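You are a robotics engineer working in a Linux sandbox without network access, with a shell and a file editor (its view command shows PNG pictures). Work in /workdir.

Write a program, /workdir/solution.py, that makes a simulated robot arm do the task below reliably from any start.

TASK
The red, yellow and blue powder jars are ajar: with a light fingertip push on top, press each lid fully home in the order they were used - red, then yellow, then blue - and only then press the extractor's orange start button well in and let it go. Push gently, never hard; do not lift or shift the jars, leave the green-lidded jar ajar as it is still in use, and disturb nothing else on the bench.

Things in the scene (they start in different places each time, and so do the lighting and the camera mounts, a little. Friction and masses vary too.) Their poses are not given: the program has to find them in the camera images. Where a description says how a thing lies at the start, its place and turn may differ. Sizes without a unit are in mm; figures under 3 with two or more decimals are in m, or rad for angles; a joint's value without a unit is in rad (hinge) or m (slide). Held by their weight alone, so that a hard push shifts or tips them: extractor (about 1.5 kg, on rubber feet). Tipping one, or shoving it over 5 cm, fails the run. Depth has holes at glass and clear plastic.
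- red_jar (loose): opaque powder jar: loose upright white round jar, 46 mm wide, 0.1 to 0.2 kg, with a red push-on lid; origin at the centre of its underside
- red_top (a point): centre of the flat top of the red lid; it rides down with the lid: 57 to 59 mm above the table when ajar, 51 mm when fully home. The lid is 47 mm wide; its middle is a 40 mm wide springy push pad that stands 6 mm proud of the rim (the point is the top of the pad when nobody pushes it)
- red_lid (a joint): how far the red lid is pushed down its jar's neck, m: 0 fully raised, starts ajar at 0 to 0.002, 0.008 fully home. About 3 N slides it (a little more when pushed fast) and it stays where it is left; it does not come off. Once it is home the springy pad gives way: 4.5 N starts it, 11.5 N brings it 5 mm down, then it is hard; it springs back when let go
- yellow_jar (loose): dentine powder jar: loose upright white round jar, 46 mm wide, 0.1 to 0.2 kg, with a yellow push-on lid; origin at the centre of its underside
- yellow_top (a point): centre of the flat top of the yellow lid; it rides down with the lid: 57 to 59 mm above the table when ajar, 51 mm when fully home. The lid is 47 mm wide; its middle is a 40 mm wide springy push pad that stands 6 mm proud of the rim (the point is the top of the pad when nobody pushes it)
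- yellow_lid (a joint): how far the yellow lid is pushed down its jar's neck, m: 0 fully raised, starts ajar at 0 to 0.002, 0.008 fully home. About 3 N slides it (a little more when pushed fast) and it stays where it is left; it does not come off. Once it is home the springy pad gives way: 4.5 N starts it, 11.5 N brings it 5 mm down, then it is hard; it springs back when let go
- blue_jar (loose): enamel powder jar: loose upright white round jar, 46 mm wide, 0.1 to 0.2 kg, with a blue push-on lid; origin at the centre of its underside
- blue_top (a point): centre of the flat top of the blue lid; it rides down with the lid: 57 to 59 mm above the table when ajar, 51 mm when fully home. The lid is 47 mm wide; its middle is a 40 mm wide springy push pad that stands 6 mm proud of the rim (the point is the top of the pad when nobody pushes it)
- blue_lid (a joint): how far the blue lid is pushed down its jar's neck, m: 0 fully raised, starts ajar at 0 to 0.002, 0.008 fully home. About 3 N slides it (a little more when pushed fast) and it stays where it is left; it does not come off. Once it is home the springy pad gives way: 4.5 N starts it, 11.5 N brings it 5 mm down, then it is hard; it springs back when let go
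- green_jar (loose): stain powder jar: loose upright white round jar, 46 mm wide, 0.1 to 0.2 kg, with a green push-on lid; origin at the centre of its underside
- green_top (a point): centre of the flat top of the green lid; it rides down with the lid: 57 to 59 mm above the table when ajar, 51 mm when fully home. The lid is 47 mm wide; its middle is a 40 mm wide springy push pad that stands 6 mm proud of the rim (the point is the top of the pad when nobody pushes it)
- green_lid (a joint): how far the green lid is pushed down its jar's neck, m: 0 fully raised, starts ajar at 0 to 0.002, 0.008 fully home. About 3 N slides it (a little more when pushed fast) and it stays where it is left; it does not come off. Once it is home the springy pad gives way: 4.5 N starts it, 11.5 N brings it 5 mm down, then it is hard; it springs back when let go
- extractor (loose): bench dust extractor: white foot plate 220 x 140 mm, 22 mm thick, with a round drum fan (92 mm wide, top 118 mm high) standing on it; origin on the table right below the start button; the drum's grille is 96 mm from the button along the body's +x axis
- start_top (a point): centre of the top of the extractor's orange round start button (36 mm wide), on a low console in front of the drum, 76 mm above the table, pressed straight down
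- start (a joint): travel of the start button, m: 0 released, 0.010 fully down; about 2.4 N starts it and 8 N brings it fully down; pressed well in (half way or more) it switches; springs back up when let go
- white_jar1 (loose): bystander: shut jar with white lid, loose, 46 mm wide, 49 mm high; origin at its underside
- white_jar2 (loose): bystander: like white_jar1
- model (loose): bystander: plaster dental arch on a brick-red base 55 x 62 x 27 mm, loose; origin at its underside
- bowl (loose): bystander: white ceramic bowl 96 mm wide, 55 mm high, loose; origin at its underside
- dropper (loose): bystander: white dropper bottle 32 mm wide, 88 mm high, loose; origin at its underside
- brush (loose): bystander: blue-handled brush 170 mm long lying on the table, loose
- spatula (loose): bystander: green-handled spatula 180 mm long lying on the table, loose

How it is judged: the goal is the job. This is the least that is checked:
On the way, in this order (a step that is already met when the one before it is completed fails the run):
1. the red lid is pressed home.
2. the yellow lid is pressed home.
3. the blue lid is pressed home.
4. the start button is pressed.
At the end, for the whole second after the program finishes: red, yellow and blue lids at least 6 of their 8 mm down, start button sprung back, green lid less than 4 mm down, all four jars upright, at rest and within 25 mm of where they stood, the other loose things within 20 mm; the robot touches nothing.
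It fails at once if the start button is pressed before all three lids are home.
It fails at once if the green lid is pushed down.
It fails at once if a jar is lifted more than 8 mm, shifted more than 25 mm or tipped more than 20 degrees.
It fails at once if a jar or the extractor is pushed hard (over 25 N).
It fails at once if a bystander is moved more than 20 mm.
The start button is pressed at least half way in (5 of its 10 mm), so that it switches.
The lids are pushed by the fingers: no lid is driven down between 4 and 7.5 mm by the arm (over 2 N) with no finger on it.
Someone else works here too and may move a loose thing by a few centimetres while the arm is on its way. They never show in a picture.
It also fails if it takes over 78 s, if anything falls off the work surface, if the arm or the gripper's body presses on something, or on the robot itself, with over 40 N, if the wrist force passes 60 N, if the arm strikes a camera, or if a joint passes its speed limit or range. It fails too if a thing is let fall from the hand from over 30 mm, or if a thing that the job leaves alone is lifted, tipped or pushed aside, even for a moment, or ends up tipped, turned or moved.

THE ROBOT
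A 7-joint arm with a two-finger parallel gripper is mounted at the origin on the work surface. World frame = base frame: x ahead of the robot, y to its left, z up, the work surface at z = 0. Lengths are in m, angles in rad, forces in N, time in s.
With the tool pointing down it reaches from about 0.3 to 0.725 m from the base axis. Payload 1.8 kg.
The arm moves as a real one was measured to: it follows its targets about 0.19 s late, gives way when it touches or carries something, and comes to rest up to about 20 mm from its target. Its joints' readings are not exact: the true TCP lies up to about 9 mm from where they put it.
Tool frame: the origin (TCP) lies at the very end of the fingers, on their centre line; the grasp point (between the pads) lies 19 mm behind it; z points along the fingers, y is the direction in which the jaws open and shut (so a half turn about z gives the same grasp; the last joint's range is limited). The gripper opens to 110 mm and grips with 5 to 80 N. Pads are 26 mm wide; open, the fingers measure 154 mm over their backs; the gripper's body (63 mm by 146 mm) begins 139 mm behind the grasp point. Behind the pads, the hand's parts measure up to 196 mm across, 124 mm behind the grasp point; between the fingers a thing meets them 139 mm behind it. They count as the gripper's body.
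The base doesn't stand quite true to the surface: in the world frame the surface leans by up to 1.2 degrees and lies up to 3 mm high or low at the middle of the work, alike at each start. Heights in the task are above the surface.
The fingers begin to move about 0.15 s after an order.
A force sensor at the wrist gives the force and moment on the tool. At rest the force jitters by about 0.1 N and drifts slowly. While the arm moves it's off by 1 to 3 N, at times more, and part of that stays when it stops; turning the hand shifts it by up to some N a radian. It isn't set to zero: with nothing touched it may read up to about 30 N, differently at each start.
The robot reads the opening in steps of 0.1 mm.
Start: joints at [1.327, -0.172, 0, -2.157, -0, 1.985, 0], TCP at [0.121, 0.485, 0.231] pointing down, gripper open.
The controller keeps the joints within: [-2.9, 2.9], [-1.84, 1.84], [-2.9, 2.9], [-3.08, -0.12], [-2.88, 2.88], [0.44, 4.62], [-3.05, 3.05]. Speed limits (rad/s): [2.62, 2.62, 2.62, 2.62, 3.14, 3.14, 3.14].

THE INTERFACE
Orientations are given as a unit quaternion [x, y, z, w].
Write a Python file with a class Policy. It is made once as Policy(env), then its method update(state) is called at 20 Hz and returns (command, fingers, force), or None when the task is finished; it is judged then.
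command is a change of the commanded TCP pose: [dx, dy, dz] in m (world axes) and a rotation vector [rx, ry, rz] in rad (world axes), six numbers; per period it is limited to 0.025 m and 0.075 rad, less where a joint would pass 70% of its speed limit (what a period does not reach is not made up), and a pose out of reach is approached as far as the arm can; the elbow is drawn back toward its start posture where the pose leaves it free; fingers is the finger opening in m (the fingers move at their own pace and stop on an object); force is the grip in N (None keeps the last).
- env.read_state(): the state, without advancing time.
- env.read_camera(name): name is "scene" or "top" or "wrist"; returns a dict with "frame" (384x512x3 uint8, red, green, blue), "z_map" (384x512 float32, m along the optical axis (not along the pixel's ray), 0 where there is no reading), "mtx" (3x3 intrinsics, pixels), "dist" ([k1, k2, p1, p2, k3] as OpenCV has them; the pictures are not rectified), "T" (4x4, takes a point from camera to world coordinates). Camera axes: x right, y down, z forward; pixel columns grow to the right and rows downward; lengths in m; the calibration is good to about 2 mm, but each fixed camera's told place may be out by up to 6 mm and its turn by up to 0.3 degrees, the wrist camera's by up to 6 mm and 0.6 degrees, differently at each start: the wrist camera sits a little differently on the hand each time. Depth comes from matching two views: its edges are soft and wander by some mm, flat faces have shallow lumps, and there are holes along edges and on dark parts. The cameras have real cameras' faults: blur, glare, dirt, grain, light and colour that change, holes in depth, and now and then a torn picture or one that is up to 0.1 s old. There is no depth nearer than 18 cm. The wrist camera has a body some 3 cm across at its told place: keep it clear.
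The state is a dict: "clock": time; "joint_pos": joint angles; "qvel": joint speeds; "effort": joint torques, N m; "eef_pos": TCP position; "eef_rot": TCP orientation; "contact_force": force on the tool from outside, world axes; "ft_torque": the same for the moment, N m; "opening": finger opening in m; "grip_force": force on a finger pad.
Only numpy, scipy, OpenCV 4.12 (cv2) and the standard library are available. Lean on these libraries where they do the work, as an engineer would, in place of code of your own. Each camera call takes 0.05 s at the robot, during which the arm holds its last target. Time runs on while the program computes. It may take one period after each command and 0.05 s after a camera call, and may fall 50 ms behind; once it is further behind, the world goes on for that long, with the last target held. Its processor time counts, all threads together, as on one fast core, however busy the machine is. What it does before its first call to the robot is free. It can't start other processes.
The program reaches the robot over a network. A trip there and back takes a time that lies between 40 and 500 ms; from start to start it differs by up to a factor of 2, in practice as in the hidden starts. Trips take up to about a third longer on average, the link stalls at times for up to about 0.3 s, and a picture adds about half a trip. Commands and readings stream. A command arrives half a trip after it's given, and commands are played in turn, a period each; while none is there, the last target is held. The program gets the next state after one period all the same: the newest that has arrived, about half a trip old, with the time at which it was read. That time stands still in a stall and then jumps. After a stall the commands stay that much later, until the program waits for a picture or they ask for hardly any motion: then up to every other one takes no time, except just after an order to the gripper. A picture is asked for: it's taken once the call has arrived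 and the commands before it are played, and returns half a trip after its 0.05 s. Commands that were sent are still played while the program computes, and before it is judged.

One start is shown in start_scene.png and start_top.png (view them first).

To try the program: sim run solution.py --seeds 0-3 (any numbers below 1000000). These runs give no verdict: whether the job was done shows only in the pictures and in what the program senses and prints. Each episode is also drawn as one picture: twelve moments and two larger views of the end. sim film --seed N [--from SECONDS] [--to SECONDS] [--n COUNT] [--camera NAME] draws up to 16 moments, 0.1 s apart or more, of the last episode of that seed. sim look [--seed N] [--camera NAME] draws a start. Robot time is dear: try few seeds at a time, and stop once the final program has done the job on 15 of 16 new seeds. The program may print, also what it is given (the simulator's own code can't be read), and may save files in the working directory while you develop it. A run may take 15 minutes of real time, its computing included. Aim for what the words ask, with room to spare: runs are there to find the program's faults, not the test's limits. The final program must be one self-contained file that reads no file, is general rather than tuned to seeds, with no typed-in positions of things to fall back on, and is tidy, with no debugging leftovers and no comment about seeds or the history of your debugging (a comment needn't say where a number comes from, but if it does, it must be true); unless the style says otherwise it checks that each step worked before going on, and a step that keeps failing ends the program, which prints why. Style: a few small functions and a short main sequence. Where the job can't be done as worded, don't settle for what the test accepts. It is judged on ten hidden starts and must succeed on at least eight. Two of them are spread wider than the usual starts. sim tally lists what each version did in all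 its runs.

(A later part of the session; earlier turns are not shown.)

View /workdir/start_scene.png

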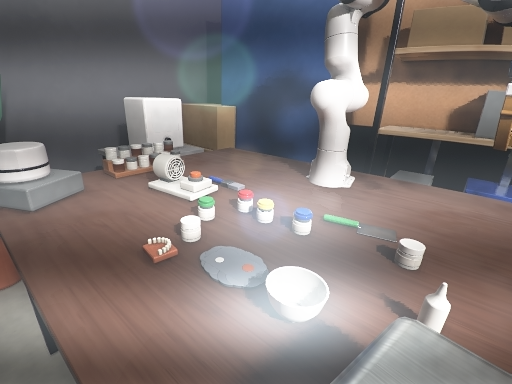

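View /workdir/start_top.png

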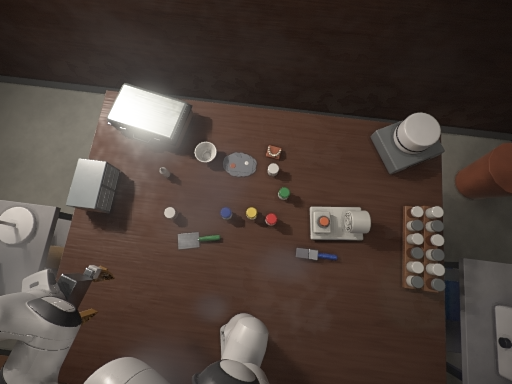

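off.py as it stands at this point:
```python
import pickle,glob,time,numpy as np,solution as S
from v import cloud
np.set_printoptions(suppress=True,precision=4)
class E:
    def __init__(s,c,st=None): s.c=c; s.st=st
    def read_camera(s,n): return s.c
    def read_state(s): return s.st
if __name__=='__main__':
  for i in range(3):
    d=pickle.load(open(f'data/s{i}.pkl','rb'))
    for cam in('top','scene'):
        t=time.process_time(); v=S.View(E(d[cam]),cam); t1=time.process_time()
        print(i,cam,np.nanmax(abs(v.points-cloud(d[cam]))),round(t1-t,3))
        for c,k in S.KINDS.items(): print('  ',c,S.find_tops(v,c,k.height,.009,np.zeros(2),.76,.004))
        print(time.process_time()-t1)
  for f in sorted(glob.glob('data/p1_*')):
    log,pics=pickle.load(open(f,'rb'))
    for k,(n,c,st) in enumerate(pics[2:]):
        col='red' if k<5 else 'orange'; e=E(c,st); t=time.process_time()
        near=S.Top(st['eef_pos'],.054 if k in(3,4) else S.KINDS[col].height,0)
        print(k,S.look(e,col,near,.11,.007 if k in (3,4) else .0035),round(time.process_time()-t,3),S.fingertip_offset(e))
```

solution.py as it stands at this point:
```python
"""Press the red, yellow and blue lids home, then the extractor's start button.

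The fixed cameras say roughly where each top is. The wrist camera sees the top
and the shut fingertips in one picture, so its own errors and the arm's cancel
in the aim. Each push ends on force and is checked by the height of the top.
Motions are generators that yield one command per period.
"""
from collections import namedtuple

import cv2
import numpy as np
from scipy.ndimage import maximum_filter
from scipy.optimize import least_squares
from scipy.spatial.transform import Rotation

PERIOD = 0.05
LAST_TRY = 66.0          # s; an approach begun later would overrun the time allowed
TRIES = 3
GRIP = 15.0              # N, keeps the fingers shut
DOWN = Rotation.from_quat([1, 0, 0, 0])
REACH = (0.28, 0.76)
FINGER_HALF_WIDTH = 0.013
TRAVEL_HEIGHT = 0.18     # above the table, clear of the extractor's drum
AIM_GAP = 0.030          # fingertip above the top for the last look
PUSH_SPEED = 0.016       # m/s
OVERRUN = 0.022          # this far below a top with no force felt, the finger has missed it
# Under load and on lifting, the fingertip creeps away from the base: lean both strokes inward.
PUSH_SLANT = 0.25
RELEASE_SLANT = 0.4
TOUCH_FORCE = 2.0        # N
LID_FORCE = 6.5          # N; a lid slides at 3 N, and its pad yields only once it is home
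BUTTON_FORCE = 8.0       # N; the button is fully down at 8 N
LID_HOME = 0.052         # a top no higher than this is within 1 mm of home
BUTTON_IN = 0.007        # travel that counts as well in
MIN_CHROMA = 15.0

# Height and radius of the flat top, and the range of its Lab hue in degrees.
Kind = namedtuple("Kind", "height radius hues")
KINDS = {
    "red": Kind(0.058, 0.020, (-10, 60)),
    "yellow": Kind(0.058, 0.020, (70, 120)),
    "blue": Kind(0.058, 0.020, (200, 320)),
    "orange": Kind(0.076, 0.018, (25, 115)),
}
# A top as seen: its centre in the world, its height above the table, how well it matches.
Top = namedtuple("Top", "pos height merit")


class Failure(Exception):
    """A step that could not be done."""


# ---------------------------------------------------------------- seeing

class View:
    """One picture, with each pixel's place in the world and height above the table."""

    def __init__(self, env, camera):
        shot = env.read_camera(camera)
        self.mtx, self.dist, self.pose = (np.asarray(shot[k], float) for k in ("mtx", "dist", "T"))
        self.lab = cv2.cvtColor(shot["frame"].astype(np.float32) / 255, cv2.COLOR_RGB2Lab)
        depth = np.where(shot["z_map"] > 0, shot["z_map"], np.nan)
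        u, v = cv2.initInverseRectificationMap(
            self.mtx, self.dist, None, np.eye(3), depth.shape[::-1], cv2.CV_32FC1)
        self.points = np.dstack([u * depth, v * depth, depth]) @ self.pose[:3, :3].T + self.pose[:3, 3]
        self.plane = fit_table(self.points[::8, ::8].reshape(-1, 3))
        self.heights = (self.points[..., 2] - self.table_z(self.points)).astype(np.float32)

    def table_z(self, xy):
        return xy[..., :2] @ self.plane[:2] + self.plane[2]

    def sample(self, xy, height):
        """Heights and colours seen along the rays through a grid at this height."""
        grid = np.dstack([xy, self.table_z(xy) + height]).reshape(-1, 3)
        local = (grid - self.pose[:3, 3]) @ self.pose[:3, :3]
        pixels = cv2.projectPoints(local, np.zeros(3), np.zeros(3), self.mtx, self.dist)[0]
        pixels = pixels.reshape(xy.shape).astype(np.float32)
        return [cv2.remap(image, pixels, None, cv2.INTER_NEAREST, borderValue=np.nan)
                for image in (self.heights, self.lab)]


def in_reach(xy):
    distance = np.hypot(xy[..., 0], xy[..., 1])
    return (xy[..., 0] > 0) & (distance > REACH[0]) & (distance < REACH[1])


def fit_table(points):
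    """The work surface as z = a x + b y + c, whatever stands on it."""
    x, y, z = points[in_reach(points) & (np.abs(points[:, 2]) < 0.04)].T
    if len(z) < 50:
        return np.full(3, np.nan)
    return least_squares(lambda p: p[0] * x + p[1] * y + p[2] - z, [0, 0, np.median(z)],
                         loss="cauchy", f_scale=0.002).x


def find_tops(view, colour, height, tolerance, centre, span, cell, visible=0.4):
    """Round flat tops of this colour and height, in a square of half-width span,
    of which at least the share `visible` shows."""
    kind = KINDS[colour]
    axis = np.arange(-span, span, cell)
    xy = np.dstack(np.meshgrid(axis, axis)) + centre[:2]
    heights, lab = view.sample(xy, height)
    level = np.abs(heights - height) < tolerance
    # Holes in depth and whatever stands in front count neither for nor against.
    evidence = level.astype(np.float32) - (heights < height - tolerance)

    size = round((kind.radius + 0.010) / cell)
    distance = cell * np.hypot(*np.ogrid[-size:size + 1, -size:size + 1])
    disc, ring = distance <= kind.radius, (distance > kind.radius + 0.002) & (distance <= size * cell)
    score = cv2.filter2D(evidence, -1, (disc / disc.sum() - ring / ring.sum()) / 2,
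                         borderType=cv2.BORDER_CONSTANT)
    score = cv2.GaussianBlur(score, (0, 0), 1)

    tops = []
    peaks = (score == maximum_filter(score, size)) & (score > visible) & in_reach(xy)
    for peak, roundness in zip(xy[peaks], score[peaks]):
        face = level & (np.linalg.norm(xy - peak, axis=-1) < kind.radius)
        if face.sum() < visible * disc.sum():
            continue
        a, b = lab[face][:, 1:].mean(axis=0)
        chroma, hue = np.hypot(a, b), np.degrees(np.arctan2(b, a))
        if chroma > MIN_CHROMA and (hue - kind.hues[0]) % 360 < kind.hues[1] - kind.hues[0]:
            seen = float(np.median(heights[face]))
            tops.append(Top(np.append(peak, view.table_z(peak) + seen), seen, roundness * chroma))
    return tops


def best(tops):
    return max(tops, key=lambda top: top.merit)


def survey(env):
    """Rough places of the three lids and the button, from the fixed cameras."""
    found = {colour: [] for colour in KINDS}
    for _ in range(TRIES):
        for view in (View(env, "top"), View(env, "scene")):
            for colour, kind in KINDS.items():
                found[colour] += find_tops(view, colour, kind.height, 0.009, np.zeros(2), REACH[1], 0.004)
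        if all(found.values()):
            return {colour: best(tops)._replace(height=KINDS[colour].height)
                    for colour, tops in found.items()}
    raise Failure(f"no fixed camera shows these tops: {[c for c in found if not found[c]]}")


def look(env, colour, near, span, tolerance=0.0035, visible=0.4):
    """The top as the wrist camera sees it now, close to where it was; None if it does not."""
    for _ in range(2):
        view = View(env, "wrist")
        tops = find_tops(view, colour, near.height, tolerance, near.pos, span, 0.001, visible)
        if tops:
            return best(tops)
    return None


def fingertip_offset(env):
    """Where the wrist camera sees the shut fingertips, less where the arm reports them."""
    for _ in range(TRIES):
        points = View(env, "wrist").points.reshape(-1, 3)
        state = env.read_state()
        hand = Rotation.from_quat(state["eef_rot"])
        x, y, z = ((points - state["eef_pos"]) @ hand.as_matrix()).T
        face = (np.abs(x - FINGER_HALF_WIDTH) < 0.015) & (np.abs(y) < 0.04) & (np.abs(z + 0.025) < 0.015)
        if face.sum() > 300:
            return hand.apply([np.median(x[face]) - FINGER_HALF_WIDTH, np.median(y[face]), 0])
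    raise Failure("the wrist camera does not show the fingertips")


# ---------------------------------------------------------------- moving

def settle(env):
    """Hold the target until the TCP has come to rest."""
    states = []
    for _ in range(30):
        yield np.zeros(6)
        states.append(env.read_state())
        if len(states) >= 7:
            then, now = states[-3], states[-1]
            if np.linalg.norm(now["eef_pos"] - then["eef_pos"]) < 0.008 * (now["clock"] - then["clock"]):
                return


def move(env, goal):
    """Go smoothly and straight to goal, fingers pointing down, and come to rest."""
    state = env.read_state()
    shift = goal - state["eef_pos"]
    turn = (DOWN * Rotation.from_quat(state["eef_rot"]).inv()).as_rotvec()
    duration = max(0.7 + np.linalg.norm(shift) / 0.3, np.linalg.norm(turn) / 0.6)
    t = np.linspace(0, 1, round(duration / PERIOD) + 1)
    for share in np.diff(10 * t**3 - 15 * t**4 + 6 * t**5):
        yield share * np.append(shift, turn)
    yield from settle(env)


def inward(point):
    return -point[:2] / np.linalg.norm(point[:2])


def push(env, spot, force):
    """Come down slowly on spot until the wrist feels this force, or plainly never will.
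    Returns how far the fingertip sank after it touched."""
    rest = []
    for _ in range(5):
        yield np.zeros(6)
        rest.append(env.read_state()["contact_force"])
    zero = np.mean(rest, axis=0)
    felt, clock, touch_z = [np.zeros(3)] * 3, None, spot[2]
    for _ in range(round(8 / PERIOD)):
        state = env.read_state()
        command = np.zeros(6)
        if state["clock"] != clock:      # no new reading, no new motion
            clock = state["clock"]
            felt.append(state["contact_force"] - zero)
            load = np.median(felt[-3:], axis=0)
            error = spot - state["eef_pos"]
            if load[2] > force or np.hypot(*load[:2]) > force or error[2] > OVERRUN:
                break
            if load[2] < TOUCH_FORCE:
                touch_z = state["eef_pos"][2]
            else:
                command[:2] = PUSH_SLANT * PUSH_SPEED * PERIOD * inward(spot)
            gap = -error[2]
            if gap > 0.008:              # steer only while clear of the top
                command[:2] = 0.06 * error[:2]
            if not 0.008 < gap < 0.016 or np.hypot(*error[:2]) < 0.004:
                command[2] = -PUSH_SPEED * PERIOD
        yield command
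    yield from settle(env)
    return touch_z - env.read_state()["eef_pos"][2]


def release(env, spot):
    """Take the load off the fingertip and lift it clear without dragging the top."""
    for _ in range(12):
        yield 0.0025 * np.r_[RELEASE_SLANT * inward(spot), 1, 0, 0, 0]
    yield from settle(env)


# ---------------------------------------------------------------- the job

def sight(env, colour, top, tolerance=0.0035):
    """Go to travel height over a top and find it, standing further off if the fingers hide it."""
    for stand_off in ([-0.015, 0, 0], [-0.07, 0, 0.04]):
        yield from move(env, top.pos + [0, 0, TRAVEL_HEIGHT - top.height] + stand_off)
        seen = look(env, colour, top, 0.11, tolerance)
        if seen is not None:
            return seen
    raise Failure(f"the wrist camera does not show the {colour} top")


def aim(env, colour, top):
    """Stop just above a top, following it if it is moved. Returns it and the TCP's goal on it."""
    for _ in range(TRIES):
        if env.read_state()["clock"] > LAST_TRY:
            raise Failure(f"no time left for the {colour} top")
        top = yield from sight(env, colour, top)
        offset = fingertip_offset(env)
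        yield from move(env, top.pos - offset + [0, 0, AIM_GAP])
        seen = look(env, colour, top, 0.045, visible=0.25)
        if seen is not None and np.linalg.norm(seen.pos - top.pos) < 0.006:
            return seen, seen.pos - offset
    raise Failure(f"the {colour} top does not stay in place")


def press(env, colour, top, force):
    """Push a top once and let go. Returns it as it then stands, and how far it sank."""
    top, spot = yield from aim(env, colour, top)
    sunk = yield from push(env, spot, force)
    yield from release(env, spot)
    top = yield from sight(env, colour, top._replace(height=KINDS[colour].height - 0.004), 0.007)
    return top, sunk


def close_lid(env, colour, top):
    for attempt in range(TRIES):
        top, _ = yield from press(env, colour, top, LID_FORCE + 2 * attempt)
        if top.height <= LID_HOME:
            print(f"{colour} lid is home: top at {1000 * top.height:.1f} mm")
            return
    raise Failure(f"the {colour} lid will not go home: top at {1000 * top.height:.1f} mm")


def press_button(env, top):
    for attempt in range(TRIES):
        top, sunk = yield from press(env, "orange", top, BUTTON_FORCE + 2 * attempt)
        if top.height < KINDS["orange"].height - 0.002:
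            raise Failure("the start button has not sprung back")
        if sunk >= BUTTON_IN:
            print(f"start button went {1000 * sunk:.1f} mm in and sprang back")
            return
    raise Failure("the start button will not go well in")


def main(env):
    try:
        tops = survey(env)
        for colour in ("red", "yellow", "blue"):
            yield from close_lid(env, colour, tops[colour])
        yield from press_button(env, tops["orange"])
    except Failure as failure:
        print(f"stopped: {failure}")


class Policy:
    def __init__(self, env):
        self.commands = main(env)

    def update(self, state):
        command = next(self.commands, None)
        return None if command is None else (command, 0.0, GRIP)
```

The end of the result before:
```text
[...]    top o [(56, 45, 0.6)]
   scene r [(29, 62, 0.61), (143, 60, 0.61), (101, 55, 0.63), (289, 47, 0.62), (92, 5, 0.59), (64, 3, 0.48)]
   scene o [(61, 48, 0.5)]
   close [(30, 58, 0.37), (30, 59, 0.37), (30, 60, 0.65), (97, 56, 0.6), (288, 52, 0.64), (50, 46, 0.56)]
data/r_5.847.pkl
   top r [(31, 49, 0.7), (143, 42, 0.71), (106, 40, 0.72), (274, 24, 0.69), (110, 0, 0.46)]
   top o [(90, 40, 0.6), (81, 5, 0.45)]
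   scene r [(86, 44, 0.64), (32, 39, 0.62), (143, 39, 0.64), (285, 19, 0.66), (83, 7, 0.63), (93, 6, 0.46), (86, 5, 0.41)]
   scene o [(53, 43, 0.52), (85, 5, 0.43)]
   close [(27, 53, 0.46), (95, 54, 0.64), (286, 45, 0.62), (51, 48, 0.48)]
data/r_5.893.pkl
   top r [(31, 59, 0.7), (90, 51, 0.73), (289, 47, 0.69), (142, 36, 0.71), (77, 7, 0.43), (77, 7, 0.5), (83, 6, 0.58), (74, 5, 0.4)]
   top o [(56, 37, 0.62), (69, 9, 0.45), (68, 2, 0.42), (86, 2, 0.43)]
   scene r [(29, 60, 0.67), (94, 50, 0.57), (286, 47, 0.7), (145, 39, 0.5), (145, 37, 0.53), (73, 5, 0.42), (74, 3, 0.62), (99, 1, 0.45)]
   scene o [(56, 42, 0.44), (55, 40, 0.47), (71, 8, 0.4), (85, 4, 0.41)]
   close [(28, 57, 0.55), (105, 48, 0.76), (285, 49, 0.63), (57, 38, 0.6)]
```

```bash
cd /workdir; sed -i 's/^MIN_CHROMA = 15.0/MIN_CHROMA = 9.0         # low enough for an overexposed lid/; s/(70, 120)/(68, 124)/' solution.py; sh mk.sh; cp dbg.py inj.py; cat >> inj.py <<'E'
_s2=survey; _p2=push; N=[0]
def survey(env):
    r=_s2(env)
    for c,d in dict(red=[.055,0,0],yellow=[0,.05,0],blue=[-.04,-.04,0],orange=[.04,.035,0]).items(): r[c]=r[c]._replace(pos=r[c].pos+d)
    return r
def push(env,spot,force):
    N[0]+=1
    return (yield from _p2(env,spot,2.0 if N[0]==1 else force))
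E
sim run inj.py --seeds 0; cat solution.py
```

```text
seed 0: ran (62.93 s, 0.79 s of it while the program computed)
  peaks (forces smoothed over 0.04 s; joint_speed as a share of its limit): {'wrist_N': 11.68, 'joint_speed': 0.29}
  printed:
    survey {'red': ([572.0, 140.0, 59.0], 41), 'yellow': ([500.0, -180.0, 63.0], 39), 'blue': ([492.0, 244.0, 59.0], 30), 'orange': ([600.0, -356.0, 82.0], 27)}
      4.5 look red None
      6.3 look red [573.  134.   61.2] h=58.1 m=24 d=[-54.   -6.    1.8]
      8.1 look red [572.  134.   61.1] h=58.1 m=21 d=[-1.   0.  -0.1]
      PUSH 3.3s start [-8.8 -3.3 30.5] contact [ 0.4 -0.2 -1.8] end [ 0.5 -0.2 -2.5] peak [-1.3 -0.3  2.8] sunk 0.7
      14.1 look red [573. 133.  60.] h=56.8 m=26 d=[ 1.  -1.  -1.1]
      15.4 look red [572. 134.  60.] h=56.7 m=24 d=[-1.  1.  0.]
      17.1 look red [572.  134.   59.7] h=56.9 m=18 d=[ 0.   0.  -0.3]
      PUSH 4.6s start [-2.2 -1.7 29.6] contact [ 0.6 -0.1 -1.6] end [  0.3  -0.1 -12.6] peak [-1.7  0.3 10.3] sunk 11.0
      24.7 look red [572.  134.   53.9] h=50.6 m=26 d=[ 0.   0.  -5.8]
    red lid is home: top at 50.6 mm
      26.9 look yellow [ 505.  -186.    64.4] h=58.0 m=9 d=[  5.  -56.    1.7]
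      29.2 look yellow [ 504.  -187.    64.3] h=58.1 m=17 d=[-1.  -1.  -0.1]
      PUSH 4.6s start [-8.3 -1.  30.3] contact [ 1.5 -0.4 -1.8] end [  1.5  -0.4 -12.6] peak [-1.6 -0.   9.3] sunk 10.8
      36.8 look yellow [ 504.  -187.    57.3] h=50.8 m=20 d=[ 0.  0. -7.]
    yellow lid is home: top at 50.8 mm
      39.4 look blue [493. 246.  63.] h=59.1 m=10 d=[41.  42.   3.9]
      41.4 look blue [494.  244.   61.7] h=59.0 m=9 d=[ 1.  -2.  -1.3]
      PUSH 4.5s start [ 0.4  4.2 30. ] contact [ 0.5 -0.5 -1.5] end [  0.2  -0.5 -13.3] peak [-1.  -0.3  9.6] sunk 11.8
      48.8 look blue [494.  245.   54.3] h=51.0 m=14 d=[ 0.   1.  -7.4]
    blue lid is home: top at 51.0 mm
      52.5 look orange [ 604.  -364.    83.2] h=76.1 m=20 d=[-36.  -43.    1.7]
      54.3 look orange [ 603.  -364.    83.4] h=76.2 m=21 d=[-1.   0.   0.2]
      PUSH 4.6s start [-2.7  2.3 30. ] contact [ 0.  -0.2 -1.7] end [ -0.1  -0.2 -12.4] peak [-1.6  1.4 11.5] sunk 10.7
      61.6 look orange [ 602.  -364.    83.4] h=76.0 m=33 d=[-1.  0. -0.]
    start button went 10.7 mm in and sprang back
    id 5.799
seed 0 drawn, picture: /workdir/pics/film_15_0.png
1 run
"""Press the red, yellow and blue lids home, then the extractor's start button.

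The fixed cameras say roughly where each top is. The wrist camera sees the top
and the shut fingertips in one picture, so its own errors and the arm's cancel
in the aim. Each push ends on force and is checked by the height of the top.
Motions are generators that yield one command per period.
"""
from collections import namedtuple

import cv2
import numpy as np
from scipy.ndimage import maximum_filter
from scipy.optimize import least_squares
from scipy.spatial.transform import Rotation

PERIOD = 0.05
LAST_TRY = 66.0          # s; an approach begun later would overrun the time allowed
TRIES = 3
GRIP = 15.0              # N, keeps the fingers shut
DOWN = Rotation.from_quat([1, 0, 0, 0])
REACH = (0.28, 0.76)
FINGER_HALF_WIDTH = 0.013
TRAVEL_HEIGHT = 0.18     # above the table, clear of the extractor's drum
AIM_GAP = 0.030          # fingertip above the top for the last look
PUSH_SPEED = 0.016       # m/s
OVERRUN = 0.022          # this far below a top with no force felt, the finger has missed it
# Under load and on lifting, the fingertip creeps away from the base: lean both strokes inward.
PUSH_SLANT = 0.25
RELEASE_SLANT = 0.4
TOUCH_FORCE = 2.0        # N
LID_FORCE = 6.5          # N; a lid slides at 3 N, and its pad yields only once it is home
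BUTTON_FORCE = 8.0       # N; the button is fully down at 8 N
LID_HOME = 0.052         # a top no higher than this is within 1 mm of home
BUTTON_IN = 0.007        # travel that counts as well in
MIN_CHROMA = 9.0         # low enough for an overexposed lid

# Height and radius of the flat top, and the range of its Lab hue in degrees.
Kind = namedtuple("Kind", "height radius hues")
KINDS = {
    "red": Kind(0.058, 0.020, (-10, 60)),
    "yellow": Kind(0.058, 0.020, (68, 124)),
    "blue": Kind(0.058, 0.020, (200, 320)),
    "orange": Kind(0.076, 0.018, (25, 115)),
}
# A top as seen: its centre in the world, its height above the table, how well it matches.
Top = namedtuple("Top", "pos height merit")


class Failure(Exception):
    """A step that could not be done."""


# ---------------------------------------------------------------- seeing

class View:
    """One picture, with each pixel's place in the world and height above the table."""

    def __init__(self, env, camera):
        shot = env.read_camera(camera)
        self.mtx, self.dist, self.pose = (np.asarray(shot[k], float) for k in ("mtx", "dist", "T"))
        self.lab = cv2.cvtColor(shot["frame"].astype(np.float32) / 255, cv2.COLOR_RGB2Lab)
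        depth = np.where(shot["z_map"] > 0, shot["z_map"], np.nan)
        u, v = cv2.initInverseRectificationMap(
            self.mtx, self.dist, None, np.eye(3), depth.shape[::-1], cv2.CV_32FC1)
        self.points = np.dstack([u * depth, v * depth, depth]) @ self.pose[:3, :3].T + self.pose[:3, 3]
        self.plane = fit_table(self.points[::8, ::8].reshape(-1, 3))
        self.heights = (self.points[..., 2] - self.table_z(self.points)).astype(np.float32)

    def table_z(self, xy):
        return xy[..., :2] @ self.plane[:2] + self.plane[2]

    def sample(self, xy, height):
        """Heights and colours seen along the rays through a grid at this height."""
        grid = np.dstack([xy, self.table_z(xy) + height]).reshape(-1, 3)
        local = (grid - self.pose[:3, 3]) @ self.pose[:3, :3]
        pixels = cv2.projectPoints(local, np.zeros(3), np.zeros(3), self.mtx, self.dist)[0]
        pixels = pixels.reshape(xy.shape).astype(np.float32)
        return [cv2.remap(image, pixels, None, cv2.INTER_NEAREST, borderValue=np.nan)
                for image in (self.heights, self.lab)]


def in_reach(xy):
    distance = np.hypot(xy[..., 0], xy[..., 1])
    return (xy[..., 0] > 0) & (distance > REACH[0]) & (distance < REACH[1])


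def fit_table(points):
    """The work surface as z = a x + b y + c, whatever stands on it."""
    x, y, z = points[in_reach(points) & (np.abs(points[:, 2]) < 0.04)].T
    if len(z) < 50:
        return np.full(3, np.nan)
    return least_squares(lambda p: p[0] * x + p[1] * y + p[2] - z, [0, 0, np.median(z)],
                         loss="cauchy", f_scale=0.002).x


def find_tops(view, colour, height, tolerance, centre, span, cell, visible=0.4):
    """Round flat tops of this colour and height, in a square of half-width span,
    of which at least the share `visible` shows."""
    kind = KINDS[colour]
    axis = np.arange(-span, span, cell)
    xy = np.dstack(np.meshgrid(axis, axis)) + centre[:2]
    heights, lab = view.sample(xy, height)
    level = np.abs(heights - height) < tolerance
    # Holes in depth and whatever stands in front count neither for nor against.
    evidence = level.astype(np.float32) - (heights < height - tolerance)

    size = round((kind.radius + 0.010) / cell)
    distance = cell * np.hypot(*np.ogrid[-size:size + 1, -size:size + 1])
    disc, ring = distance <= kind.radius, (distance > kind.radius + 0.002) & (distance <= size * cell)
    score = cv2.filter2D(evidence, -1, (disc / disc.sum() - ring / ring.sum()) / 2,
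                         borderType=cv2.BORDER_CONSTANT)
    score = cv2.GaussianBlur(score, (0, 0), 1)

    tops = []
    peaks = (score == maximum_filter(score, size)) & (score > visible) & in_reach(xy)
    for peak, roundness in zip(xy[peaks], score[peaks]):
        face = level & (np.linalg.norm(xy - peak, axis=-1) < kind.radius)
        if face.sum() < visible * disc.sum():
            continue
        a, b = lab[face][:, 1:].mean(axis=0)
        chroma, hue = np.hypot(a, b), np.degrees(np.arctan2(b, a))
        if chroma > MIN_CHROMA and (hue - kind.hues[0]) % 360 < kind.hues[1] - kind.hues[0]:
            seen = float(np.median(heights[face]))
            tops.append(Top(np.append(peak, view.table_z(peak) + seen), seen, roundness * chroma))
    return tops


def best(tops):
    return max(tops, key=lambda top: top.merit)


def survey(env):
    """Rough places of the three lids and the button, from the fixed cameras."""
    found = {colour: [] for colour in KINDS}
    for _ in range(TRIES):
        for view in (View(env, "top"), View(env, "scene")):
            for colour, kind in KINDS.items():
                found[colour] += find_tops(view, colour, kind.height, 0.009, np.zeros(2), REACH[1], 0.004)
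        if all(found.values()):
            return {colour: best(tops)._replace(height=KINDS[colour].height)
                    for colour, tops in found.items()}
    raise Failure(f"no fixed camera shows these tops: {[c for c in found if not found[c]]}")


def look(env, colour, near, span, tolerance=0.0035, visible=0.4):
    """The top as the wrist camera sees it now, close to where it was; None if it does not."""
    for _ in range(2):
        view = View(env, "wrist")
        tops = find_tops(view, colour, near.height, tolerance, near.pos, span, 0.001, visible)
        if tops:
            return best(tops)
    return None


def fingertip_offset(env):
    """Where the wrist camera sees the shut fingertips, less where the arm reports them."""
    for _ in range(TRIES):
        points = View(env, "wrist").points.reshape(-1, 3)
        state = env.read_state()
        hand = Rotation.from_quat(state["eef_rot"])
        x, y, z = ((points - state["eef_pos"]) @ hand.as_matrix()).T
        face = (np.abs(x - FINGER_HALF_WIDTH) < 0.015) & (np.abs(y) < 0.04) & (np.abs(z + 0.025) < 0.015)
        if face.sum() > 300:
            return hand.apply([np.median(x[face]) - FINGER_HALF_WIDTH, np.median(y[face]), 0])
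    raise Failure("the wrist camera does not show the fingertips")


# ---------------------------------------------------------------- moving

def settle(env):
    """Hold the target until the TCP has come to rest."""
    states = []
    for _ in range(30):
        yield np.zeros(6)
        states.append(env.read_state())
        if len(states) >= 7:
            then, now = states[-3], states[-1]
            if np.linalg.norm(now["eef_pos"] - then["eef_pos"]) < 0.008 * (now["clock"] - then["clock"]):
                return


def move(env, goal):
    """Go smoothly and straight to goal, fingers pointing down, and come to rest."""
    state = env.read_state()
    shift = goal - state["eef_pos"]
    turn = (DOWN * Rotation.from_quat(state["eef_rot"]).inv()).as_rotvec()
    duration = max(0.7 + np.linalg.norm(shift) / 0.3, np.linalg.norm(turn) / 0.6)
    t = np.linspace(0, 1, round(duration / PERIOD) + 1)
    for share in np.diff(10 * t**3 - 15 * t**4 + 6 * t**5):
        yield share * np.append(shift, turn)
    yield from settle(env)


def inward(point):
    return -point[:2] / np.linalg.norm(point[:2])


def push(env, spot, force):
    """Come down slowly on spot until the wrist feels this force, or plainly never will.
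    Returns how far the fingertip sank after it touched."""
    rest = []
    for _ in range(5):
        yield np.zeros(6)
        rest.append(env.read_state()["contact_force"])
    zero = np.mean(rest, axis=0)
    felt, clock, touch_z = [np.zeros(3)] * 3, None, spot[2]
    for _ in range(round(8 / PERIOD)):
        state = env.read_state()
        command = np.zeros(6)
        if state["clock"] != clock:      # no new reading, no new motion
            clock = state["clock"]
            felt.append(state["contact_force"] - zero)
            load = np.median(felt[-3:], axis=0)
            error = spot - state["eef_pos"]
            if load[2] > force or np.hypot(*load[:2]) > force or error[2] > OVERRUN:
                break
            if load[2] < TOUCH_FORCE:
                touch_z = state["eef_pos"][2]
            else:
                command[:2] = PUSH_SLANT * PUSH_SPEED * PERIOD * inward(spot)
            gap = -error[2]
            if gap > 0.008:              # steer only while clear of the top
                command[:2] = 0.06 * error[:2]
            if not 0.008 < gap < 0.016 or np.hypot(*error[:2]) < 0.004:
                command[2] = -PUSH_SPEED * PERIOD
        yield command
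    yield from settle(env)
    return touch_z - env.read_state()["eef_pos"][2]


def release(env, spot):
    """Take the load off the fingertip and lift it clear without dragging the top."""
    for _ in range(12):
        yield 0.0025 * np.r_[RELEASE_SLANT * inward(spot), 1, 0, 0, 0]
    yield from settle(env)


# ---------------------------------------------------------------- the job

def sight(env, colour, top, tolerance=0.0035):
    """Go to travel height over a top and find it, standing further off if the fingers hide it."""
    for stand_off in ([-0.015, 0, 0], [-0.07, 0, 0.04]):
        yield from move(env, top.pos + [0, 0, TRAVEL_HEIGHT - top.height] + stand_off)
        seen = look(env, colour, top, 0.11, tolerance)
        if seen is not None:
            return seen
    raise Failure(f"the wrist camera does not show the {colour} top")


def aim(env, colour, top):
    """Stop just above a top, following it if it is moved. Returns it and the TCP's goal on it."""
    for _ in range(TRIES):
        if env.read_state()["clock"] > LAST_TRY:
            raise Failure(f"no time left for the {colour} top")
        top = yield from sight(env, colour, top)
        offset = fingertip_offset(env)
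        yield from move(env, top.pos - offset + [0, 0, AIM_GAP])
        seen = look(env, colour, top, 0.045, visible=0.25)
        if seen is not None and np.linalg.norm(seen.pos - top.pos) < 0.006:
            return seen, seen.pos - offset
    raise Failure(f"the {colour} top does not stay in place")


def press(env, colour, top, force):
    """Push a top once and let go. Returns it as it then stands, and how far it sank."""
    top, spot = yield from aim(env, colour, top)
    sunk = yield from push(env, spot, force)
    yield from release(env, spot)
    top = yield from sight(env, colour, top._replace(height=KINDS[colour].height - 0.004), 0.007)
    return top, sunk


def close_lid(env, colour, top):
    for attempt in range(TRIES):
        top, _ = yield from press(env, colour, top, LID_FORCE + 2 * attempt)
        if top.height <= LID_HOME:
            print(f"{colour} lid is home: top at {1000 * top.height:.1f} mm")
            return
    raise Failure(f"the {colour} lid will not go home: top at {1000 * top.height:.1f} mm")


def press_button(env, top):
    for attempt in range(TRIES):
        top, sunk = yield from press(env, "orange", top, BUTTON_FORCE + 2 * attempt)
        if top.height < KINDS["orange"].height - 0.002:
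            raise Failure("the start button has not sprung back")
        if sunk >= BUTTON_IN:
            print(f"start button went {1000 * sunk:.1f} mm in and sprang back")
            return
    raise Failure("the start button will not go well in")


def main(env):
    try:
        tops = survey(env)
        for colour in ("red", "yellow", "blue"):
            yield from close_lid(env, colour, tops[colour])
        yield from press_button(env, tops["orange"])
    except Failure as failure:
        print(f"stopped: {failure}")


class Policy:
    def __init__(self, env):
        self.commands = main(env)

    def update(self, state):
        command = next(self.commands, None)
        return None if command is None else (command, 0.0, GRIP)
```

```bash
cd /workdir; cat > v8.py <<'E'
from off import *
import cv2
log,pics=pickle.load(open('data/r_5.799.pkl','rb'))
sel=[c['frame'][...,::-1] for n,c,st in pics if any(abs(st['clock']-t)<.15 for t in(26.8,29.1,36.7,39.3,41.3,48.7))][:6]
print(len(sel)); sel+= [sel[0]]*(6-len(sel))
cv2.imwrite('a.png',np.vstack([np.hstack(sel[:3]),np.hstack(sel[3:])]))
E
python3 v8.py
```

View /workdir/a.png

```text
6
```

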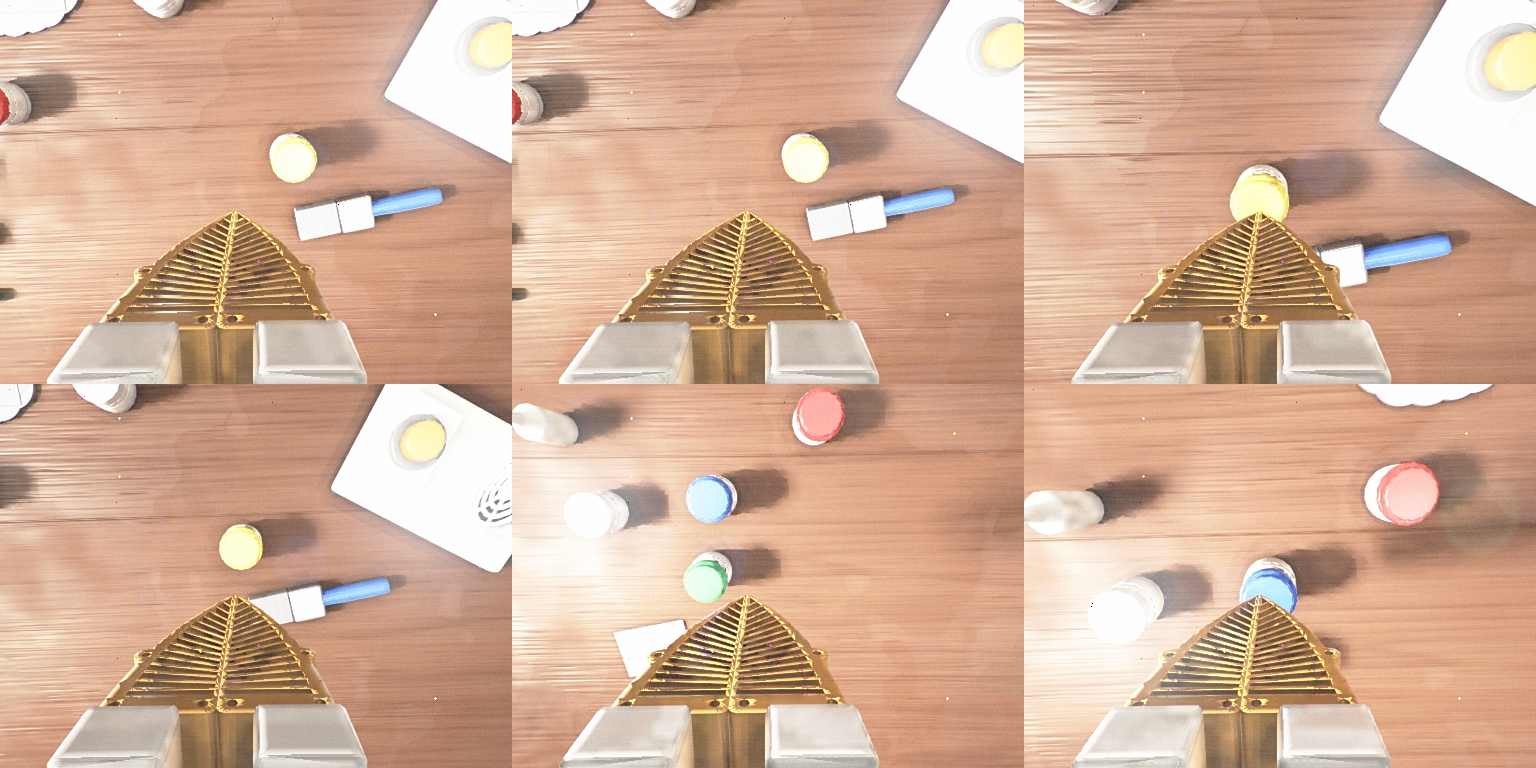

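```bash
cd /workdir; python3 - <<'E'
s=open('solution.py').read()
s=s.replace('''        if chroma > MIN_CHROMA and (hue - kind.hues[0]) % 360 < kind.hues[1] - kind.hues[0]:
            seen = float(np.median(heights[face]))
''','''        if chroma > MIN_CHROMA:
            fits = (hue - kind.hues[0]) % 360 < kind.hues[1] - kind.hues[0]
        else:
            fits = np.linalg.norm(peak - centre[:2]) < SAME_PLACE
        if fits:
            seen = float(np.median(heights[face]))
''')
s=s.replace('''in a square of half-width span,
    of which at least the share `visible` shows."""''','''in a square of half-width span,
    of which at least the share `visible` shows. One bleached by glare counts only at the centre."""''')
s=s.replace("MIN_CHROMA = 9.0         # low enough for an overexposed lid\n","MIN_CHROMA = 9.0         # below this a top shows no colour to go by\nSAME_PLACE = 0.030       # less than a jar's width, so no neighbour is this close\n")
s=s.replace('''# Under load and on lifting, the fingertip creeps away from the base: lean both strokes inward.
PUSH_SLANT = 0.25
RELEASE_SLANT = 0.4
''','''PUSH_SLANT = 0.25        # inward lean of the push: under load the tip creeps away from the base
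RELEASE_SLANT = 0.4      # likewise for lifting off
''')
s=s.replace('''def inward(point):
''','''def inward(point):
    """Horizontal unit vector from a point toward the base."""
''')
s=s.replace('''            if not 0.008 < gap < 0.016 or np.hypot(*error[:2]) < 0.004:
''','''            off_centre = 0.008 < gap < 0.016 and np.hypot(*error[:2]) > 0.004
            if not off_centre:
''')
open('solution.py','w').write(s)
E
sim run solution.py --seeds 100-103
```

```text
seed 100: ran (46.03 s, 0.47 s of it while the program computed)
  peaks (forces smoothed over 0.04 s; joint_speed as a share of its limit): {'wrist_N': 12.9, 'joint_speed': 0.21}
  printed:
    red lid is home: top at 50.8 mm
    yellow lid is home: top at 50.7 mm
    blue lid is home: top at 50.7 mm
    start button went 10.6 mm in and sprang back
seed 101: ran (49.57 s, 0.76 s of it while the program computed)
  peaks (forces smoothed over 0.04 s; joint_speed as a share of its limit): {'wrist_N': 12.02, 'joint_speed': 0.29}
  printed:
    red lid is home: top at 50.7 mm
    yellow lid is home: top at 50.6 mm
    blue lid is home: top at 50.5 mm
    start button went 10.9 mm in and sprang back
seed 102: ran (50.78 s, 0.57 s of it while the program computed)
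  peaks (forces smoothed over 0.04 s; joint_speed as a share of its limit): {'wrist_N': 12.78, 'joint_speed': 0.23}
  printed:
    red lid is home: top at 50.7 mm
    yellow lid is home: top at 50.8 mm
    blue lid is home: top at 50.5 mm
    start button went 10.9 mm in and sprang back
seed 103: ran (51.34 s, 0.62 s of it while the program computed)
  peaks (forces smoothed over 0.04 s; joint_speed as a share of its limit): {'wrist_N': 13.7, 'joint_speed': 0.4}
  printed:
    red lid is home: top at 50.7 mm
    yellow lid is home: top at 50.1 mm
    blue lid is home: top at 50.6 mm
    start button went 10.8 mm in and sprang back
seed 100 drawn, picture: /workdir/pics/film_19_100.png
seed 101 drawn, picture: /workdir/pics/film_19_101.png
seed 102 drawn, picture: /workdir/pics/film_19_102.png
seed 103 drawn, picture: /workdir/pics/film_19_103.png
4 run
```

```bash
cd /workdir; sim run solution.py --seeds 104-115; sim tally
```

```text
seed 104: ran (51.92 s, 0.55 s of it while the program computed)
  peaks (forces smoothed over 0.04 s; joint_speed as a share of its limit): {'wrist_N': 12.5, 'joint_speed': 0.46}
  printed:
    red lid is home: top at 50.7 mm
    yellow lid is home: top at 50.4 mm
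    blue lid is home: top at 50.7 mm
    start button went 10.7 mm in and sprang back
seed 105: ran (50.66 s, 0.62 s of it while the program computed)
  peaks (forces smoothed over 0.04 s; joint_speed as a share of its limit): {'wrist_N': 14.04, 'joint_speed': 0.34}
  printed:
    red lid is home: top at 50.5 mm
    yellow lid is home: top at 50.9 mm
    blue lid is home: top at 51.0 mm
    start button went 10.6 mm in and sprang back
seed 106: ran (50.74 s, 0.65 s of it while the program computed)
  peaks (forces smoothed over 0.04 s; joint_speed as a share of its limit): {'wrist_N': 12.31, 'joint_speed': 0.28}
  printed:
    red lid is home: top at 50.8 mm
    yellow lid is home: top at 50.9 mm
    blue lid is home: top at 50.7 mm
    start button went 10.7 mm in and sprang back
seed 107: ran (47.06 s, 0.7 s of it while the program computed)
  peaks (forces smoothed over 0.04 s; joint_speed as a share of its limit): {'wrist_N': 10.97, 'joint_speed': 0.29}
  printed:
    red lid is home: top at 51.0 mm
    yellow lid is home: top at 51.0 mm
    blue lid is home: top at 50.5 mm
    start button went 10.7 mm in and sprang back
seed 108: ran (47.95 s, 0.65 s of it while the program computed)
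  peaks (forces smoothed over 0.04 s; joint_speed as a share of its limit): {'wrist_N': 12.82, 'joint_speed': 0.3}
  printed:
    red lid is home: top at 50.7 mm
    yellow lid is home: top at 50.9 mm
    blue lid is home: top at 50.5 mm
    start button went 10.6 mm in and sprang back
seed 109: ran (51.17 s, 0.68 s of it while the program computed)
  peaks (forces smoothed over 0.04 s; joint_speed as a share of its limit): {'wrist_N': 11.98, 'joint_speed': 0.31}
  printed:
    red lid is home: top at 50.5 mm
    yellow lid is home: top at 51.0 mm
    blue lid is home: top at 50.8 mm
    start button went 10.5 mm in and sprang back
seed 110: ran (50.78 s, 0.6 s of it while the program computed)
  peaks (forces smoothed over 0.04 s; joint_speed as a share of its limit): {'wrist_N': 13.49, 'joint_speed': 0.25}
  printed:
    red lid is home: top at 50.8 mm
    yellow lid is home: top at 50.8 mm
    blue lid is home: top at 50.8 mm
    start button went 10.8 mm in and sprang back
seed 111: ran (49.08 s, 0.56 s of it while the program computed)
  peaks (forces smoothed over 0.04 s; joint_speed as a share of its limit): {'wrist_N': 12.25, 'joint_speed': 0.25}
  printed:
    red lid is home: top at 50.8 mm
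    yellow lid is home: top at 50.9 mm
    blue lid is home: top at 50.5 mm
    start button went 11.0 mm in and sprang back
seed 112: ran (50.44 s, 0.75 s of it while the program computed)
  peaks (forces smoothed over 0.04 s; joint_speed as a share of its limit): {'wrist_N': 11.62, 'joint_speed': 0.29}
  printed:
    red lid is home: top at 50.7 mm
    yellow lid is home: top at 50.8 mm
    blue lid is home: top at 50.6 mm
    start button went 11.0 mm in and sprang back
seed 113: ran (50.65 s, 0.62 s of it while the program computed)
  peaks (forces smoothed over 0.04 s; joint_speed as a share of its limit): {'wrist_N': 13.64, 'joint_speed': 0.4}
  printed:
    red lid is home: top at 50.7 mm
    yellow lid is home: top at 50.7 mm
    blue lid is home: top at 50.6 mm
    start button went 10.7 mm in and sprang back
seed 114: ran (48.71 s, 0.64 s of it while the program computed)
  peaks (forces smoothed over 0.04 s; joint_speed as a share of its limit): {'wrist_N': 12.64, 'joint_speed': 0.28}
  printed:
    red lid is home: top at 50.6 mm
    yellow lid is home: top at 50.9 mm
    blue lid is home: top at 50.7 mm
    start button went 10.6 mm in and sprang back
seed 115: ran (49.1 s, 0.6 s of it while the program computed)
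  peaks (forces smoothed over 0.04 s; joint_speed as a share of its limit): {'wrist_N': 12.66, 'joint_speed': 0.26}
  printed:
    red lid is home: top at 50.6 mm
    yellow lid is home: top at 50.9 mm
    blue lid is home: top at 50.7 mm
    start button went 10.7 mm in and sprang back
seed 104 drawn, picture: /workdir/pics/film_31_104.png
seed 105 drawn, picture: /workdir/pics/film_31_105.png
seed 106 drawn, picture: /workdir/pics/film_31_106.png
seed 107 drawn, picture: /workdir/pics/film_31_107.png
seed 108 drawn, picture: /workdir/pics/film_31_108.png
seed 109 drawn, picture: /workdir/pics/film_31_109.png
seed 110 drawn, picture: /workdir/pics/film_31_110.png
seed 111 drawn, picture: /workdir/pics/film_31_111.png
seed 112 drawn, picture: /workdir/pics/film_31_112.png
seed 113 drawn, picture: /workdir/pics/film_31_113.png
seed 114 drawn, picture: /workdir/pics/film_31_114.png
seed 115 drawn, picture: /workdir/pics/film_31_115.png
12 run
version 1, probe0.py: 3 runs, on seeds 0-2; peak wrist force 0 N, highest fall 0 mm, largest shift of a thing to be left alone 0 mm
version 2, probe1.py: 2 runs, on seeds 0-1; peak wrist force 13 N, highest fall 0 mm, largest shift of a thing to be left alone 3 mm
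version 3, dbg.py: 3 runs, on seeds 2-4; peak wrist force 16 N, highest fall 0 mm, largest shift of a thing to be left alone 5 mm
version 4, dbg.py: 3 runs, on seeds 4-6; peak wrist force 14 N, highest fall 0 mm, largest shift of a thing to be left alone 4 mm
version 5, dbg.py: 3 runs, on seeds 7-9; peak wrist force 13 N, highest fall 0 mm, largest shift of a thing to be left alone 2 mm
version 6, inj.py: 1 runs, on seeds 0; peak wrist force 12 N, highest fall 0 mm, largest shift of a thing to be left alone 0 mm
version 7, solution.py as it stands: 16 runs, on seeds 100-115; peak wrist force 14 N, highest fall 0 mm, largest shift of a thing to be left alone 2 mm
```

```bash
cd /workdir; python3 - <<'E'
import cv2,glob,numpy as np
T=[]
for f in sorted(glob.glob('pics/film_*_1[01][0-9].png'),key=lambda f:f[-7:]):
    im=cv2.imread(f); a=im[80:200,50:290]; b=im[530:650,950:1190]
    t=cv2.resize(np.hstack([a,b]),None,fx=2,fy=2,interpolation=cv2.INTER_CUBIC); cv2.putText(t,f[-7:-4],(5,230),0,.7,(0,255,255),2); T.append(t)
cv2.imwrite('a.png',np.vstack([np.hstack(T[i:i+2]) for i in range(0,16,2)]))
E
mkdir -p dev; mv probe*.py v*.py off.py dbg.py inj.py mk.sh t?.png w?.png b.png data dev/; ls
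```

View /workdir/a.png

```text
a.png
dev
pics
solution.py
start_scene.png
start_top.png
```

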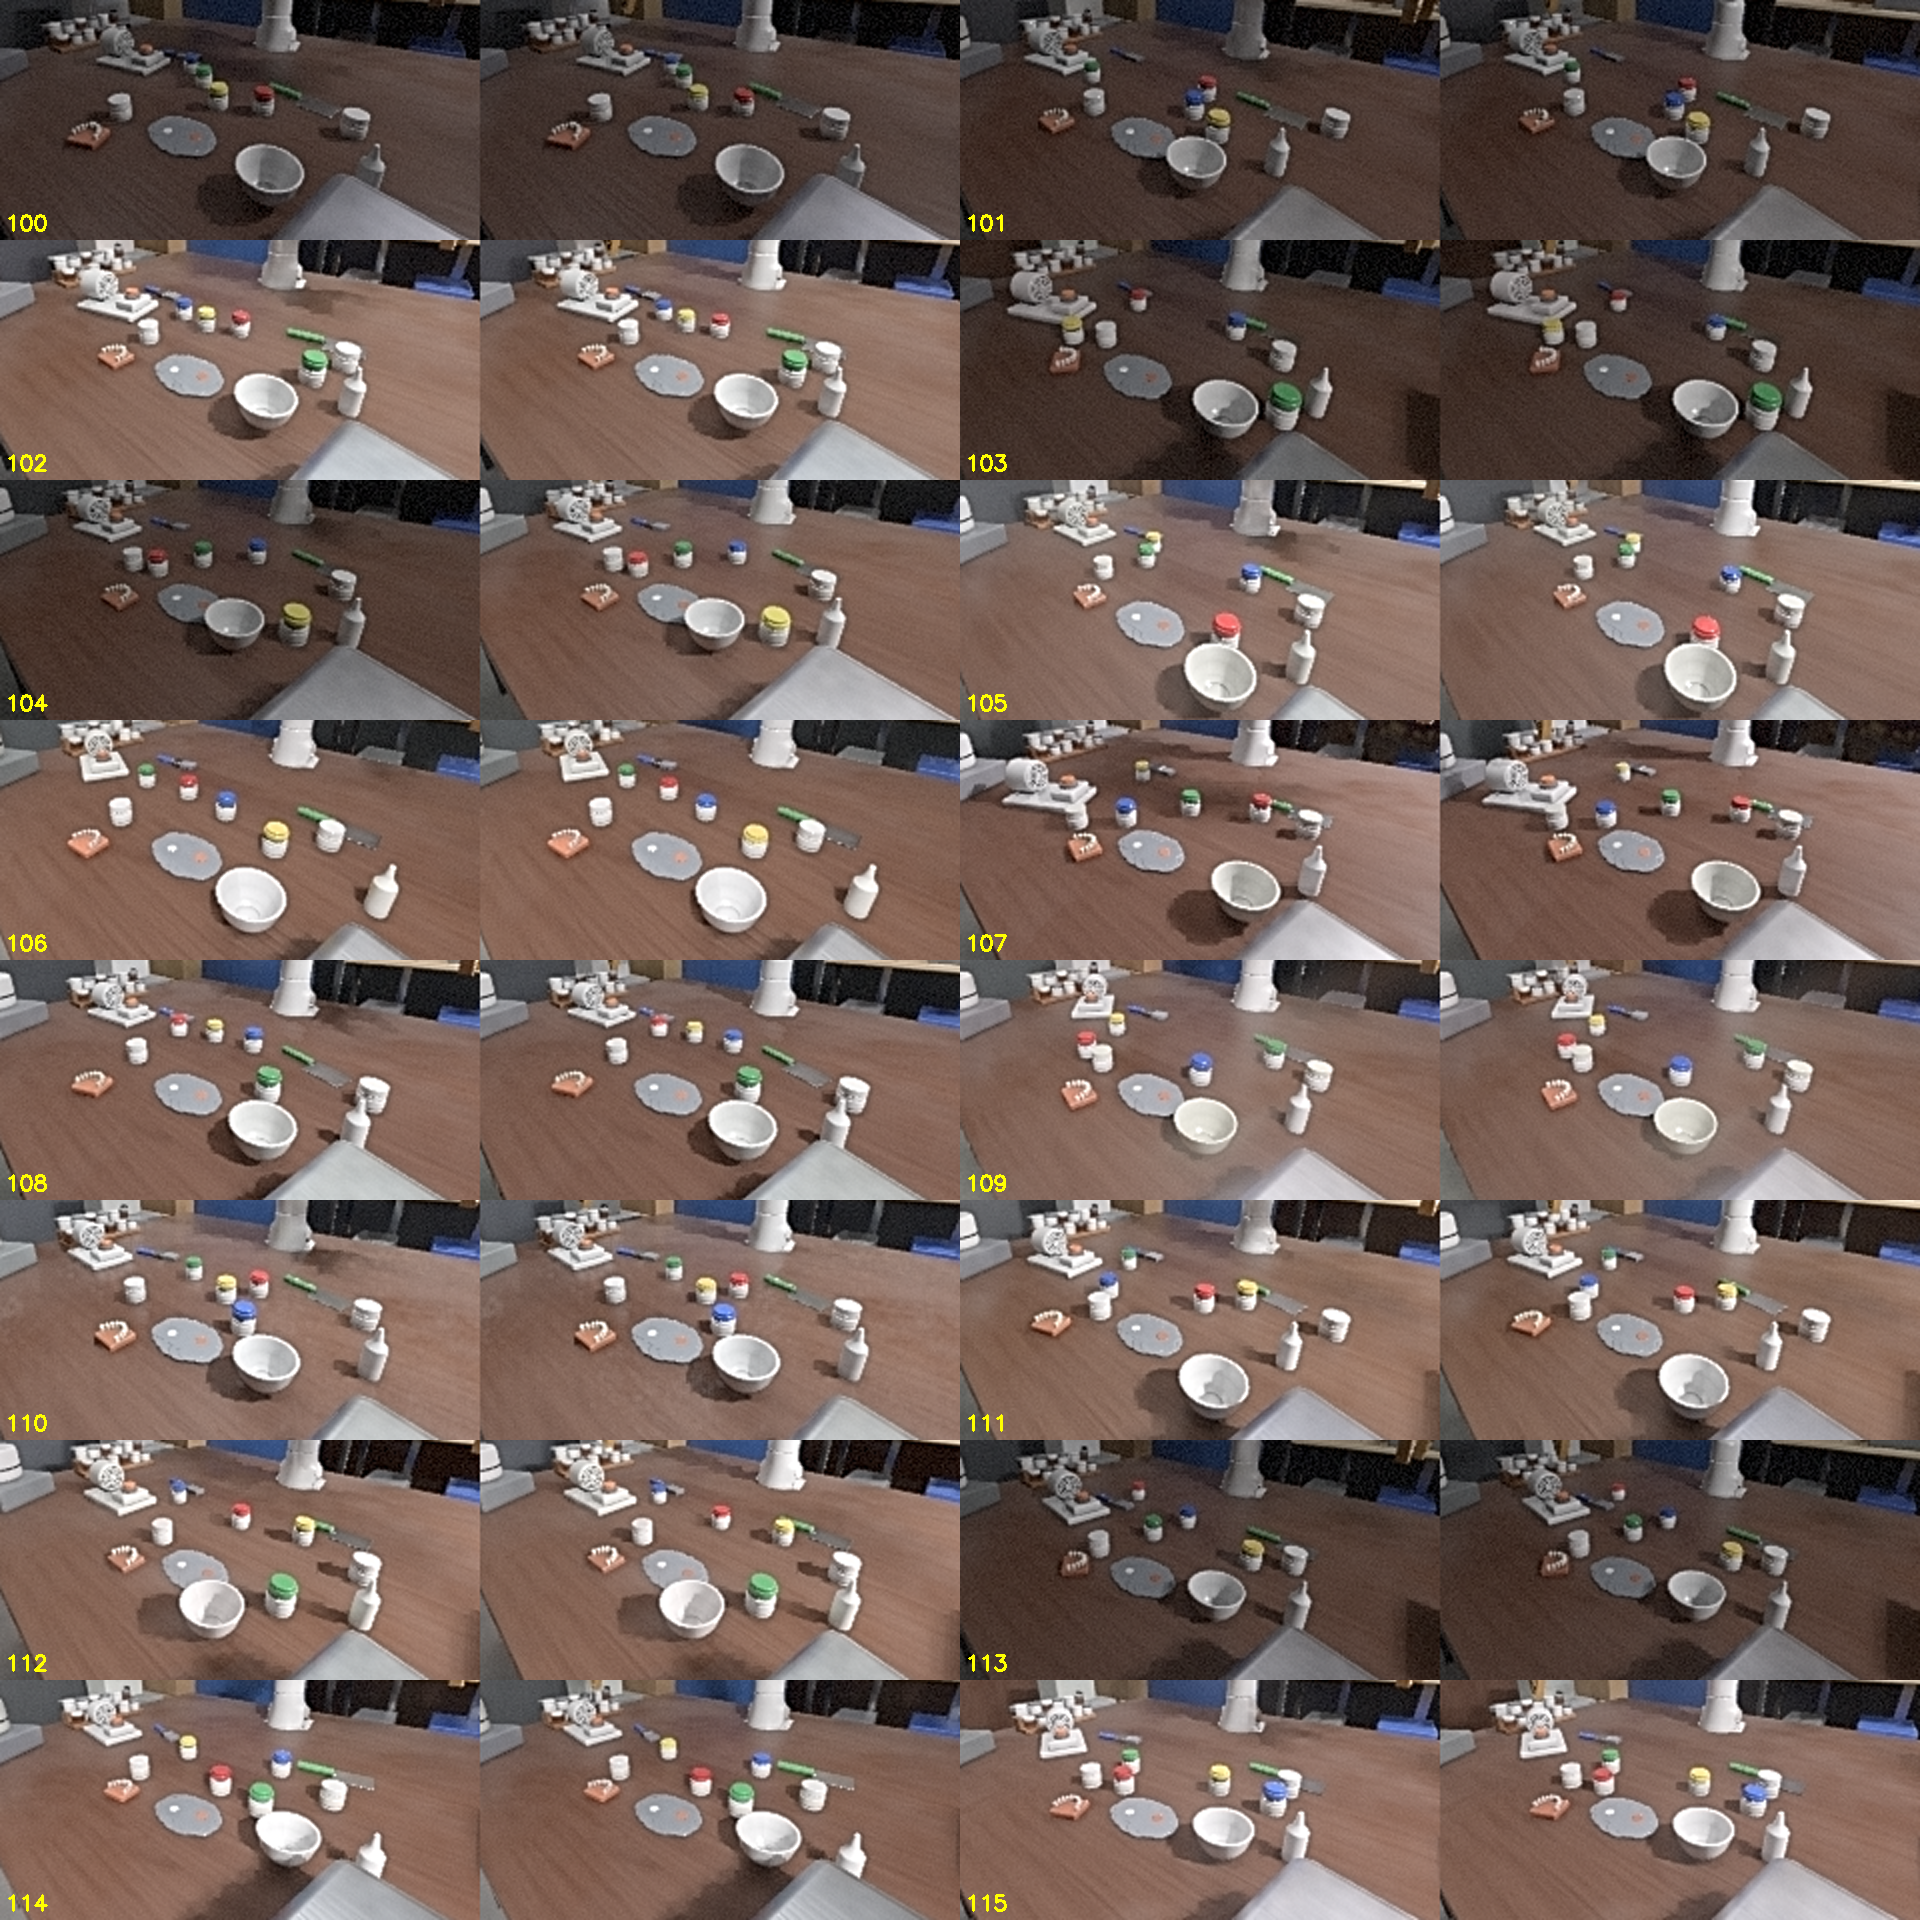

